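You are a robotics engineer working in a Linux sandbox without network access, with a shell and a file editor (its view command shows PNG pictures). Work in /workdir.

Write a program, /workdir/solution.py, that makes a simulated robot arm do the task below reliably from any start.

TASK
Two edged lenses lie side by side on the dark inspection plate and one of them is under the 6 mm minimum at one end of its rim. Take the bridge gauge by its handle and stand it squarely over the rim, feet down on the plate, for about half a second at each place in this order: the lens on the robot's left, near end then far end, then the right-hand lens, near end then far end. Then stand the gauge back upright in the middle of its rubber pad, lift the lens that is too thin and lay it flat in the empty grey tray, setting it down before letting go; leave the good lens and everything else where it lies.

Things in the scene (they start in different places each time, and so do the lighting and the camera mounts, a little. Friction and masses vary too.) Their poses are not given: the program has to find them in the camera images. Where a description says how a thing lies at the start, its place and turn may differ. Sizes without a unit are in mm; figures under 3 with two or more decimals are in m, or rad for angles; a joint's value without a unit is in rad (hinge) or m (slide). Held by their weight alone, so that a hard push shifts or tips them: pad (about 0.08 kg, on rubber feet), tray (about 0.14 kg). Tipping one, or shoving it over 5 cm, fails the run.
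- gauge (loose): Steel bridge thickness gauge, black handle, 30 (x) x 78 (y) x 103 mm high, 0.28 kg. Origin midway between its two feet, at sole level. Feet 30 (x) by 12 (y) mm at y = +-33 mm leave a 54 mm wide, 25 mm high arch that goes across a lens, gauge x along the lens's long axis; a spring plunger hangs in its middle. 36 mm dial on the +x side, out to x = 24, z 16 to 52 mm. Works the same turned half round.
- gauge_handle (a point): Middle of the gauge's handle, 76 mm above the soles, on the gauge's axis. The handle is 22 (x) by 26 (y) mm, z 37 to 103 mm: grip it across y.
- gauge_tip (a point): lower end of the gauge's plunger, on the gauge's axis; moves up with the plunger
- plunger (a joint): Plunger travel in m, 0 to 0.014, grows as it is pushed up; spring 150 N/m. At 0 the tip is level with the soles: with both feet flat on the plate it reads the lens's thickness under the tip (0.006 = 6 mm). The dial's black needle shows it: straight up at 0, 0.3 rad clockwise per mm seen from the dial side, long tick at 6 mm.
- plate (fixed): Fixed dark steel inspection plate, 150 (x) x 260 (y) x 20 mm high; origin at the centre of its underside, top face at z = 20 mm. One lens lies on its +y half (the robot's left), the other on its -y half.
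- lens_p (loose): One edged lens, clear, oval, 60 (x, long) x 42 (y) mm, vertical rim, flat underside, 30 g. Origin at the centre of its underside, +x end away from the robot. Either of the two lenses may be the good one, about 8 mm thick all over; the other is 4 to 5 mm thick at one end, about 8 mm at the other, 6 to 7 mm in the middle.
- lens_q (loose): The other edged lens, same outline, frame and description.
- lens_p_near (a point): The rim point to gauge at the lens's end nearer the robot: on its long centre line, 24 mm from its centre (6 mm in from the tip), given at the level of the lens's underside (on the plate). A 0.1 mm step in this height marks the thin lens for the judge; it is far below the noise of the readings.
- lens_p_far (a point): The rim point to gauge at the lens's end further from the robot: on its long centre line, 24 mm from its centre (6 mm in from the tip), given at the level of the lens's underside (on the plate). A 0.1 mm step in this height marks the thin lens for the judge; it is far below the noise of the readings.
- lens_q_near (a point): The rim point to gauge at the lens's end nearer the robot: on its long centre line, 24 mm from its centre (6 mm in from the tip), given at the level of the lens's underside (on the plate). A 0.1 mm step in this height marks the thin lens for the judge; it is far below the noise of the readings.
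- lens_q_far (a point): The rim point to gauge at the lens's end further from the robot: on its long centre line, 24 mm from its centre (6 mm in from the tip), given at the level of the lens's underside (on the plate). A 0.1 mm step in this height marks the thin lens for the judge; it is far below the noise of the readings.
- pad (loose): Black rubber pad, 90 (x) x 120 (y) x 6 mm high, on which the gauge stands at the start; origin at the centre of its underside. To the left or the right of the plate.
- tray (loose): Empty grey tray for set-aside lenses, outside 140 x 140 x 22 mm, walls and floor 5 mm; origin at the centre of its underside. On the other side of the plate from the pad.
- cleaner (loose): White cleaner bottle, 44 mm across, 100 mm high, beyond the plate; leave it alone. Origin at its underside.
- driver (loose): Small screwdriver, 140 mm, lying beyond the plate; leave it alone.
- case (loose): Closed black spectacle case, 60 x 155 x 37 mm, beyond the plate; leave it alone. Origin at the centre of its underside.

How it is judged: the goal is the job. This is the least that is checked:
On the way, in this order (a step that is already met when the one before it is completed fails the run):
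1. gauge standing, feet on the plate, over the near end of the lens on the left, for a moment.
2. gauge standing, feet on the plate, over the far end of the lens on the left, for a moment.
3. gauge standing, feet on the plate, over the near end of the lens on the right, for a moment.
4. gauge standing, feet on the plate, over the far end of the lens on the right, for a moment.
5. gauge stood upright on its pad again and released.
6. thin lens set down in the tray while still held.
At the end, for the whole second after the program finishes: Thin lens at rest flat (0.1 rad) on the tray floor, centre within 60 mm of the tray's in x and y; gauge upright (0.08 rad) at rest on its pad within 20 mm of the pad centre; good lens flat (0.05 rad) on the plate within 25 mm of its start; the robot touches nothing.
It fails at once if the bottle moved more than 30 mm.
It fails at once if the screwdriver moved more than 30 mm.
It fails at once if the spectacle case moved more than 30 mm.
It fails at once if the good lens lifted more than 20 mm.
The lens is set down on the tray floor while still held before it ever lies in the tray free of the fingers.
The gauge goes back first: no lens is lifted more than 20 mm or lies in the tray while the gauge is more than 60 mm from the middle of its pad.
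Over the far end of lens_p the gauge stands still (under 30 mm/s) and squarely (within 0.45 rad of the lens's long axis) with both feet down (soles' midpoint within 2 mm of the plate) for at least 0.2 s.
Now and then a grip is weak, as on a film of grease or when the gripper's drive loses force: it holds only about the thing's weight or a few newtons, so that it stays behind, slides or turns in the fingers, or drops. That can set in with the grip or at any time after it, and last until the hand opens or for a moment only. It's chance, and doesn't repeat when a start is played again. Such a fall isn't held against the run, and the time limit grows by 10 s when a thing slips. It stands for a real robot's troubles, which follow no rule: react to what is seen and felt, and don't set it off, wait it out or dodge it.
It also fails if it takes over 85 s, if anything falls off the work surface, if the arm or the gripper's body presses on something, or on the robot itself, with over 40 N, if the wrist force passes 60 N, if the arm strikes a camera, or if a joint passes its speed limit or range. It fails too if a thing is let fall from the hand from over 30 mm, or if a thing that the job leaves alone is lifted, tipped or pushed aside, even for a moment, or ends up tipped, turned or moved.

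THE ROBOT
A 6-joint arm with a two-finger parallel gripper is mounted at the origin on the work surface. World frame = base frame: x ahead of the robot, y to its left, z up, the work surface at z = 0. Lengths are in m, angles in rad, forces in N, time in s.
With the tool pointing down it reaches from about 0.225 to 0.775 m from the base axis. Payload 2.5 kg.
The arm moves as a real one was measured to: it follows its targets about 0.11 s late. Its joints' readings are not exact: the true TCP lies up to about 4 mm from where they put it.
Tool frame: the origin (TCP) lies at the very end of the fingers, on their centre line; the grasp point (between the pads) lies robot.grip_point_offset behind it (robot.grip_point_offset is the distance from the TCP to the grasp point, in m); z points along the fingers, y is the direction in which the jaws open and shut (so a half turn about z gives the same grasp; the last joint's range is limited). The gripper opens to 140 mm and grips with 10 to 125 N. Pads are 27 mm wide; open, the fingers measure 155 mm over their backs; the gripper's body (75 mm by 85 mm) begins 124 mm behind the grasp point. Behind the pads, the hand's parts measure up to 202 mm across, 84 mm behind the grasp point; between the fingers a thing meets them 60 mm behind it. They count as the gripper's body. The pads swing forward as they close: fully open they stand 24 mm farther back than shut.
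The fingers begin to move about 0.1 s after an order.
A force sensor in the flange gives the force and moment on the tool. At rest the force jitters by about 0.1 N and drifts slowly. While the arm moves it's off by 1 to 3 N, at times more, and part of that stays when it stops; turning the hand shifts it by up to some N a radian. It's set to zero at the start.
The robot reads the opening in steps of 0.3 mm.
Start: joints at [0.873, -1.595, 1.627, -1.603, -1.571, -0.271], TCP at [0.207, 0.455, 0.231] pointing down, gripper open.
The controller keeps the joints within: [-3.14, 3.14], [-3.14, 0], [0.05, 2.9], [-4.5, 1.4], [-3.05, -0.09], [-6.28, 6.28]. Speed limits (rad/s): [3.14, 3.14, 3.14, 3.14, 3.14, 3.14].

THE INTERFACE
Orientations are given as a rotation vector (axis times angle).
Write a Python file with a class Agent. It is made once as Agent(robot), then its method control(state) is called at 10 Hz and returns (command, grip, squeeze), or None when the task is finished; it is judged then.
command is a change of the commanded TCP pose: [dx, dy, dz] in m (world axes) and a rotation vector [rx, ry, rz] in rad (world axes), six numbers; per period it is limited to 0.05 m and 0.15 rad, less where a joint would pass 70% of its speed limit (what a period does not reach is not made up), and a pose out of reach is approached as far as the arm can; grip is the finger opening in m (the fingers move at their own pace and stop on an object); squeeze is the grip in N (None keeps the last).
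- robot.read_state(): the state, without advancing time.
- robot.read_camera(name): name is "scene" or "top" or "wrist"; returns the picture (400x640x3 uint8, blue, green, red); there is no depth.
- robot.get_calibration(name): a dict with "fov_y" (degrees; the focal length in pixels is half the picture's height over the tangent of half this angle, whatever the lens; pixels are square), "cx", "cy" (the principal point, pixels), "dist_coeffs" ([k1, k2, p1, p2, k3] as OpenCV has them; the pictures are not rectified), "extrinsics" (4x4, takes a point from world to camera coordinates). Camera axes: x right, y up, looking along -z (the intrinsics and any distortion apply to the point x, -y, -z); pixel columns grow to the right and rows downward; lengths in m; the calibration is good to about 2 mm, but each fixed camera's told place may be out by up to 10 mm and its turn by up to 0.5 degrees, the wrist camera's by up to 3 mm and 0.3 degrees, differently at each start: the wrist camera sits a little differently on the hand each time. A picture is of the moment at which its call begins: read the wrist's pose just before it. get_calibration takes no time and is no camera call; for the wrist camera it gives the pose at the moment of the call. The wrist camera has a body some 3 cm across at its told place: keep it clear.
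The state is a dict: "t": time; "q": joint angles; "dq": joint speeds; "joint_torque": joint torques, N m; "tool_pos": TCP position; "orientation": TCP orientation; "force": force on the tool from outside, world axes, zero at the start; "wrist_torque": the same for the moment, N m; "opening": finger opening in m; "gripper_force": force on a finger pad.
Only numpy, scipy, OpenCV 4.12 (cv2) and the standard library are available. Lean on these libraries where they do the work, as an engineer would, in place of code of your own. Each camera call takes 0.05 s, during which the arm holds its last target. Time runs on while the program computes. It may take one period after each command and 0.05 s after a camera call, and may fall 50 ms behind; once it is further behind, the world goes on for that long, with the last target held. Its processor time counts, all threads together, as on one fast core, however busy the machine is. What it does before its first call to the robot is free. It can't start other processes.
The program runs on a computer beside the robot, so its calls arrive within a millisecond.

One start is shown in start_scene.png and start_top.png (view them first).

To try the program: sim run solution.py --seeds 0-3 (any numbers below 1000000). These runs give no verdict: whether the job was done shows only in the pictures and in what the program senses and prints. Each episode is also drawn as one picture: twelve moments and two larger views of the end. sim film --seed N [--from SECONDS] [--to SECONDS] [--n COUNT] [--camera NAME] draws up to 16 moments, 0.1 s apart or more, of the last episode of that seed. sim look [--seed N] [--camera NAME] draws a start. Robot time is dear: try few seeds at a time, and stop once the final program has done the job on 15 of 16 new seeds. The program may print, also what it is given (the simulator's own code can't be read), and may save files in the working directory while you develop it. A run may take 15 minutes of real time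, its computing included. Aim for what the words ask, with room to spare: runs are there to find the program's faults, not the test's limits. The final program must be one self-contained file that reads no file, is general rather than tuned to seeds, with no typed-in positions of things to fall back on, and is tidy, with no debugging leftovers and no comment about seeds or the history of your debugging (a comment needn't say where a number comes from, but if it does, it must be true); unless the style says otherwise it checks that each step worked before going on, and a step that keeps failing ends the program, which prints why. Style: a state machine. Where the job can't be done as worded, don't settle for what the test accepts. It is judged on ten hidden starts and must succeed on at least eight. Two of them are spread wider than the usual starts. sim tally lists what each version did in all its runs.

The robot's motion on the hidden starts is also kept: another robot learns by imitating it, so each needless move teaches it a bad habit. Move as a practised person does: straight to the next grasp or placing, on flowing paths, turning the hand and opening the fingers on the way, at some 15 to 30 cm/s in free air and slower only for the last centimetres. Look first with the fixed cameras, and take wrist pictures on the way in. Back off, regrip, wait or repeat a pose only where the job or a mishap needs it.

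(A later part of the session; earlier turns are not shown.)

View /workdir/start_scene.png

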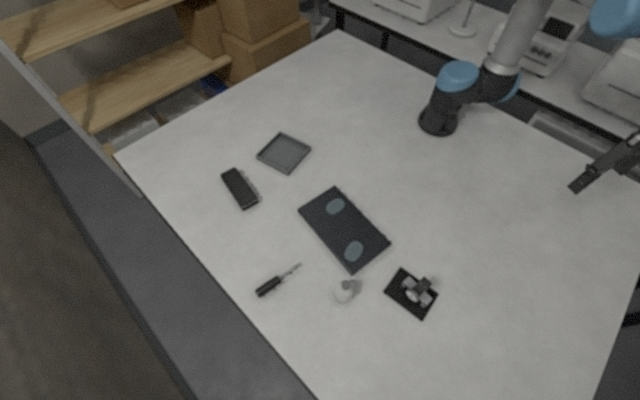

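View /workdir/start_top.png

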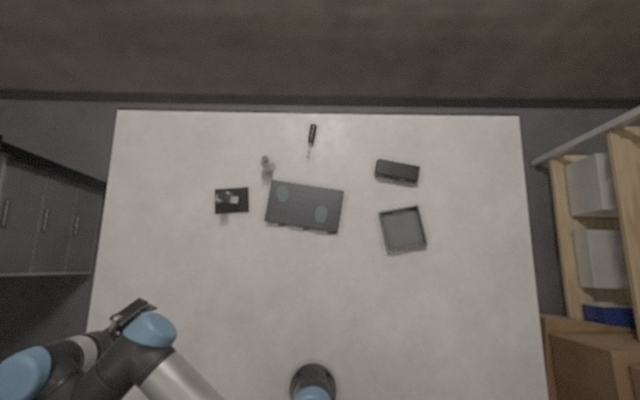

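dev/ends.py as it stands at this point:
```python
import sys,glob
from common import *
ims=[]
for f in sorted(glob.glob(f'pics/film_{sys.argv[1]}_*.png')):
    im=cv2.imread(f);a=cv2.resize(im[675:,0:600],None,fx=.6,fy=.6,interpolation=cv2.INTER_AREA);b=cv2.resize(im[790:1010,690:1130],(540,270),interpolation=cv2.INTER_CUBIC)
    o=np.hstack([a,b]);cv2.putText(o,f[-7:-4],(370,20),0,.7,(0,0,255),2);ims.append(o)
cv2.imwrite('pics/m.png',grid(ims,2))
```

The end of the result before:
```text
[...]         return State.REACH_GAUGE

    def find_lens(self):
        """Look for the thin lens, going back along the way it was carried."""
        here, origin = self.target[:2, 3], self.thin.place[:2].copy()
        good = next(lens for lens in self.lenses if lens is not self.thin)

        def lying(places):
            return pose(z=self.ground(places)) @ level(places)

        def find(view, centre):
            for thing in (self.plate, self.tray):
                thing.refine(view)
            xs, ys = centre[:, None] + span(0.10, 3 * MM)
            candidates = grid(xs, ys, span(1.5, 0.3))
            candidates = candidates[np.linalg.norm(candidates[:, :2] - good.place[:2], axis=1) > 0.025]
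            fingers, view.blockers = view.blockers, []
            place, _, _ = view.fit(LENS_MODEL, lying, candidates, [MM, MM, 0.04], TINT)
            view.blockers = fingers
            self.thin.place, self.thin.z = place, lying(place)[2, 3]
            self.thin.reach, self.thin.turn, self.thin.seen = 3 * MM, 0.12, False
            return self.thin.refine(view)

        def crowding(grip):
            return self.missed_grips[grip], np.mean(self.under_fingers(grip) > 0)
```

```bash
cd /workdir; sed -n 1100,1200p solution.py; wc -l solution.py; python3 dev/ends.py 72
```

View /workdir/pics/m.png

```bash
cd /workdir; sim film --seed 200 --from 3 --to 9 --n 16 --camera wrist
```

```text

        self.grip = self.lens_grip.opening
        way_back = np.arange(0.03, np.linalg.norm(origin - here) + 0.12, 0.12)
        if not (yield from self.search(find, [towards(here, origin, back) for back in way_back], 0.09)):
            raise Mishap("the lens is nowhere along the way", State.FAILED)
        self.lens_grip = min(LENS_GRIPS, key=crowding)
        return State.REACH_LENS
1106 solution.py
```

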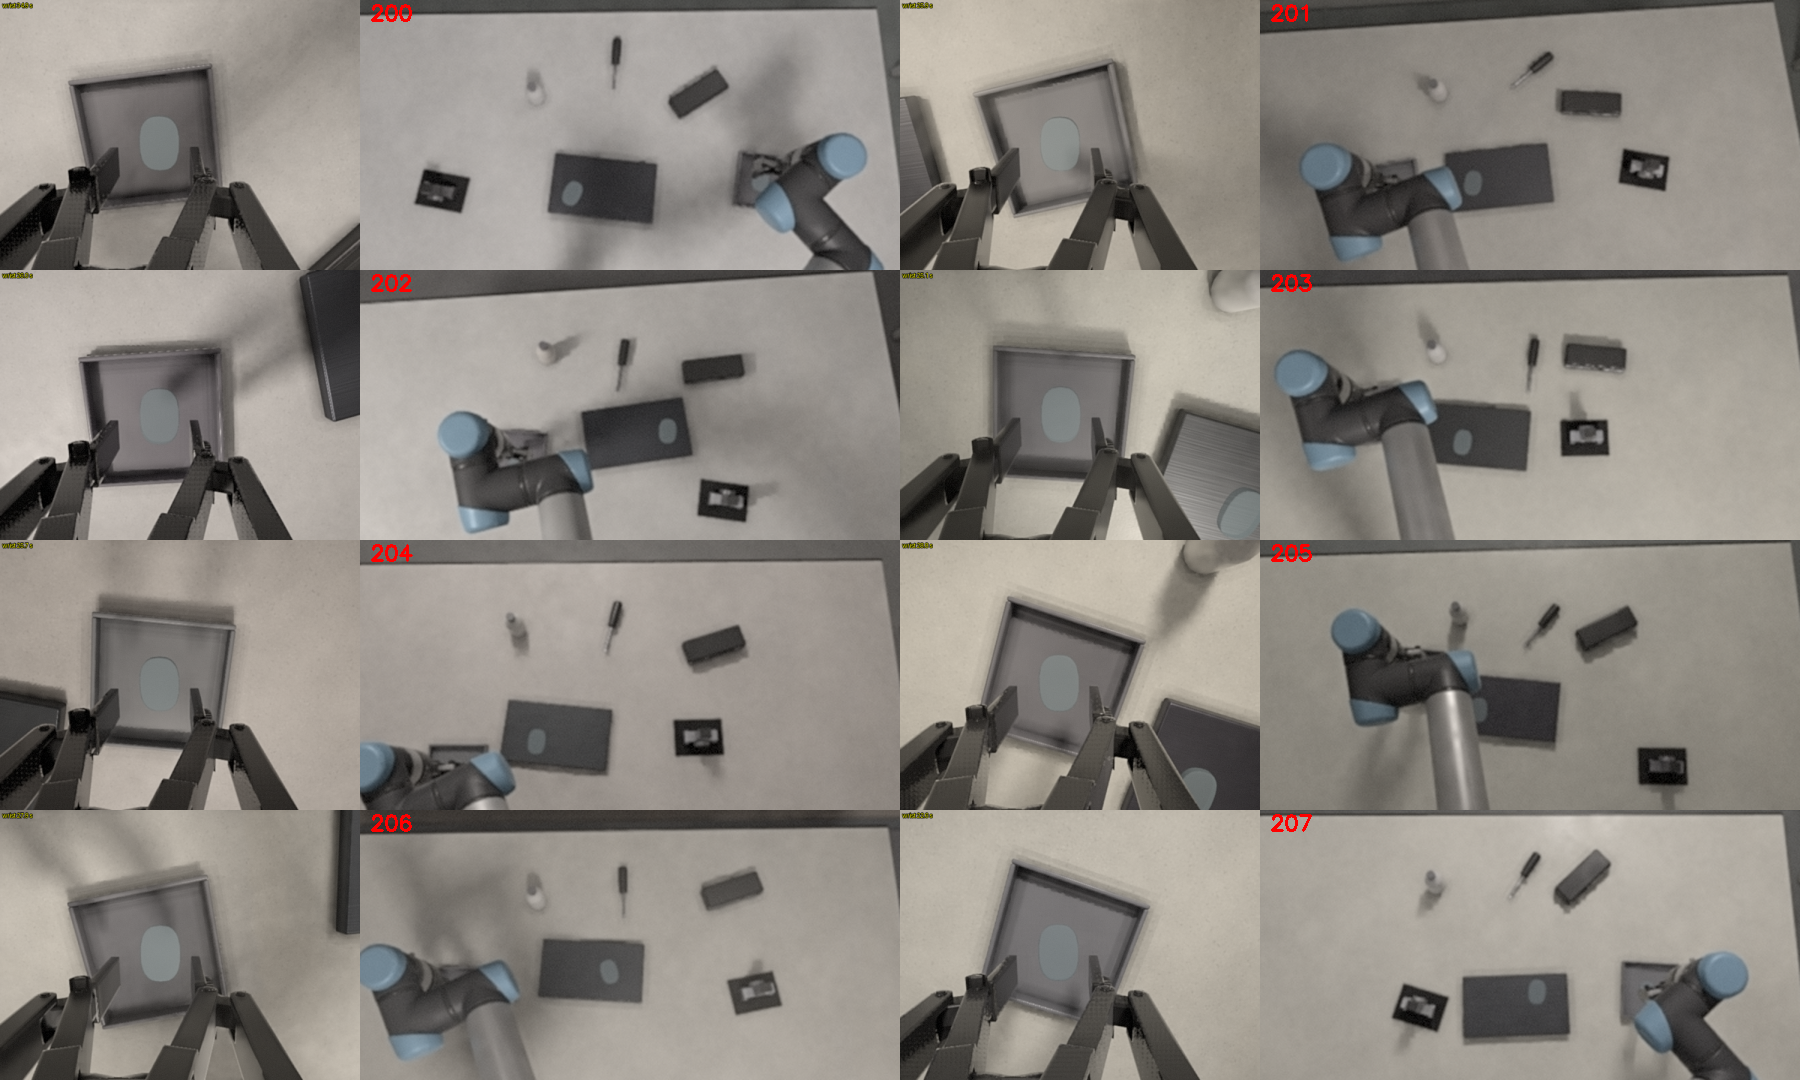

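```text
picture: /workdir/pics/part_4_200.png
```

View /workdir/pics/part_4_200.png

```bash
cd /workdir; cat dev/log.py; cat dev/tr.py; cat dev/off.py; cat dev/pics.py
```

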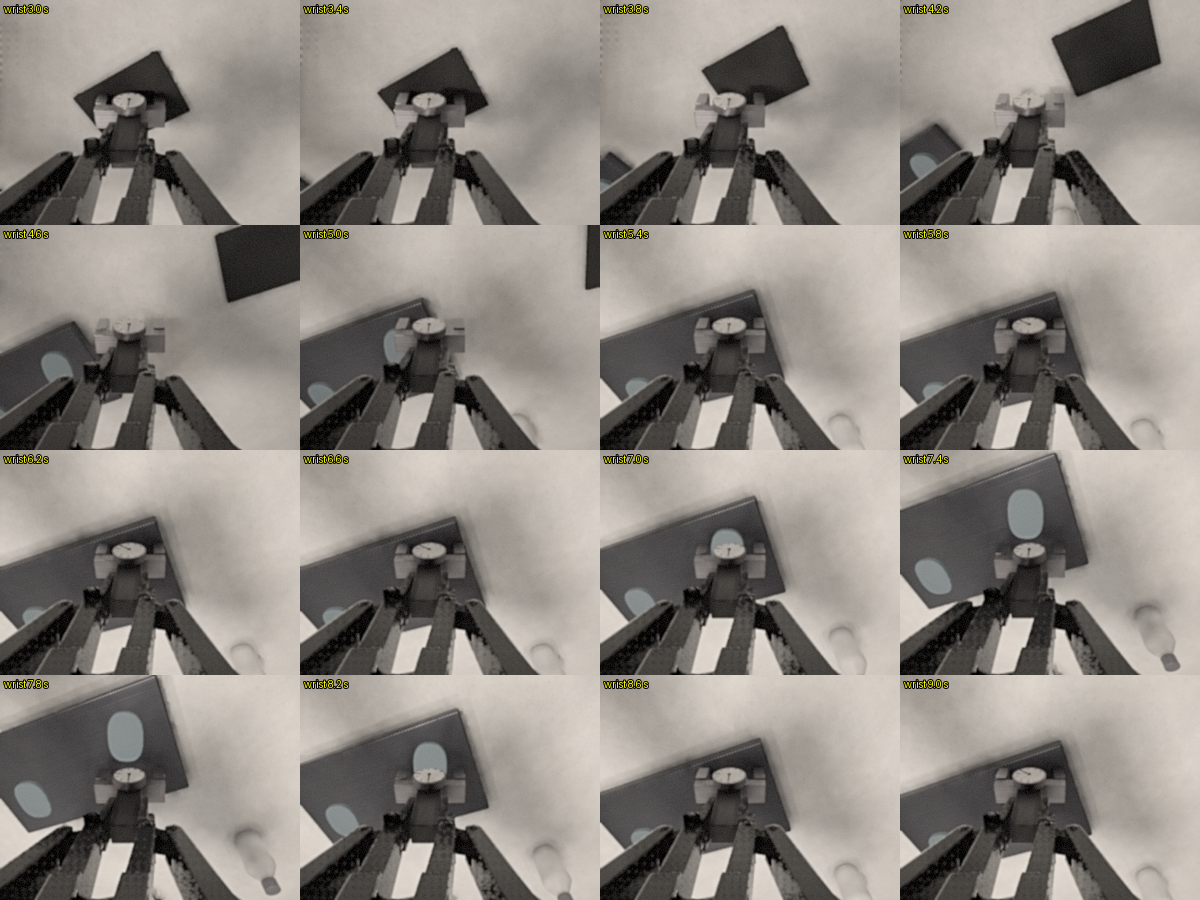

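```text
import sys,os,pickle,time; sys.path.insert(0,'/workdir')
import numpy as np, solution as S
np.set_printoptions(precision=4,suppress=True,linewidth=160)
class Agent(S.Agent):
    def __init__(s,robot):
        s.L=[];s.V=[];s.F={};super().__init__(robot)
        s.k=2
        while True:
            try: open(f'/workdir/data/run{s.k}.pkl','x').close();break
            except FileExistsError: s.k+=1
        print('log',s.k)
    def look(s):
        st=s.robot.read_state();c=s.robot.get_calibration('wrist');v=super().look()
        s.V.append(dict(st=st,c=c,im=v.image,mount=s.mount_error,state=s.state.name,held=s.held,things={k:(t.place.copy(),t.z,t.seen) for k,t in s.things().items()}))
        return v
    def things(s):
        d={k:getattr(s,k) for k in('gauge','pad','tray','plate') if getattr(s,k,None) is not None}
        d.update({f'l{i}':l for i,l in enumerate(getattr(s,'lenses',[]))});return d
    def control(s,st):
        t=time.process_time()
        try: r=super().control(st)
        except Exception:
            import traceback;traceback.print_exc(file=sys.stdout);r=None
        s.L.append(dict(st=st,target=s.target,state=s.state.name,cpu=time.process_time()-t,grip=s.grip))
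        if r is None: pickle.dump((s.L,s.V),open(f'/workdir/data/run{s.k}.pkl','wb'))
        return r
import sys
from common import *
L,V=pickle.load(open(f'data/run{sys.argv[1]}.pkl','rb'))
a,b=(float(sys.argv[2]),float(sys.argv[3])) if len(sys.argv)>2 else (0,999)
for l in L:
    s=l['st']
    if a<=s['t']<=b: print(f"{s['t']:5.2f} {l['state'][:9]:9s}",' '.join(f'{x*1e3:6.1f}' for x in s['tool_pos']),f"|{l['target'][2,3]*1e3:6.1f}|",' '.join(f'{x:5.1f}' for x in s['force']),'|',' '.join(f'{x:5.2f}' for x in s['wrist_torque']),f"| {s['opening']*1e3:5.1f} {s['gripper_force']:4.1f} {l['cpu']*1e3:3.0f}")
import sys;sys.path.insert(0,'.')
from common import *
grid2=grid
from solution import *
import time
def mk(v):
    tool=tool_pose(v['st']);w=View(v['im'],v['c'],tool@v['mount']@np.linalg.inv(tool));w.tool=tool;w.blockers.append((tool,finger_boxes(v['st']['opening'])));return w
def load(k): return pickle.load(open(f'data/run{k}.pkl','rb'))
import sys
from common import *
L,V=pickle.load(open(f'data/run{sys.argv[1]}.pkl','rb'))
idx=eval(sys.argv[2]) if len(sys.argv)>2 else range(len(V))
zoom=len(sys.argv)>3
ims=[]
for i in idx:
    v=V[i];im=(255*(v['im']/255)**.75).astype(np.uint8)
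    im=cv2.resize(im[130:300,190:390],None,fx=3,fy=3,interpolation=cv2.INTER_CUBIC) if zoom else cv2.resize(im,None,fx=.6,fy=.6,interpolation=cv2.INTER_AREA)
    cv2.putText(im,f"{i} {v['st']['t']:.1f} {v['state']}",(5,15),0,.5,(0,0,255),1);ims.append(im)
cv2.imwrite('pics/m.png',grid(ims,3 if zoom else 5))
```

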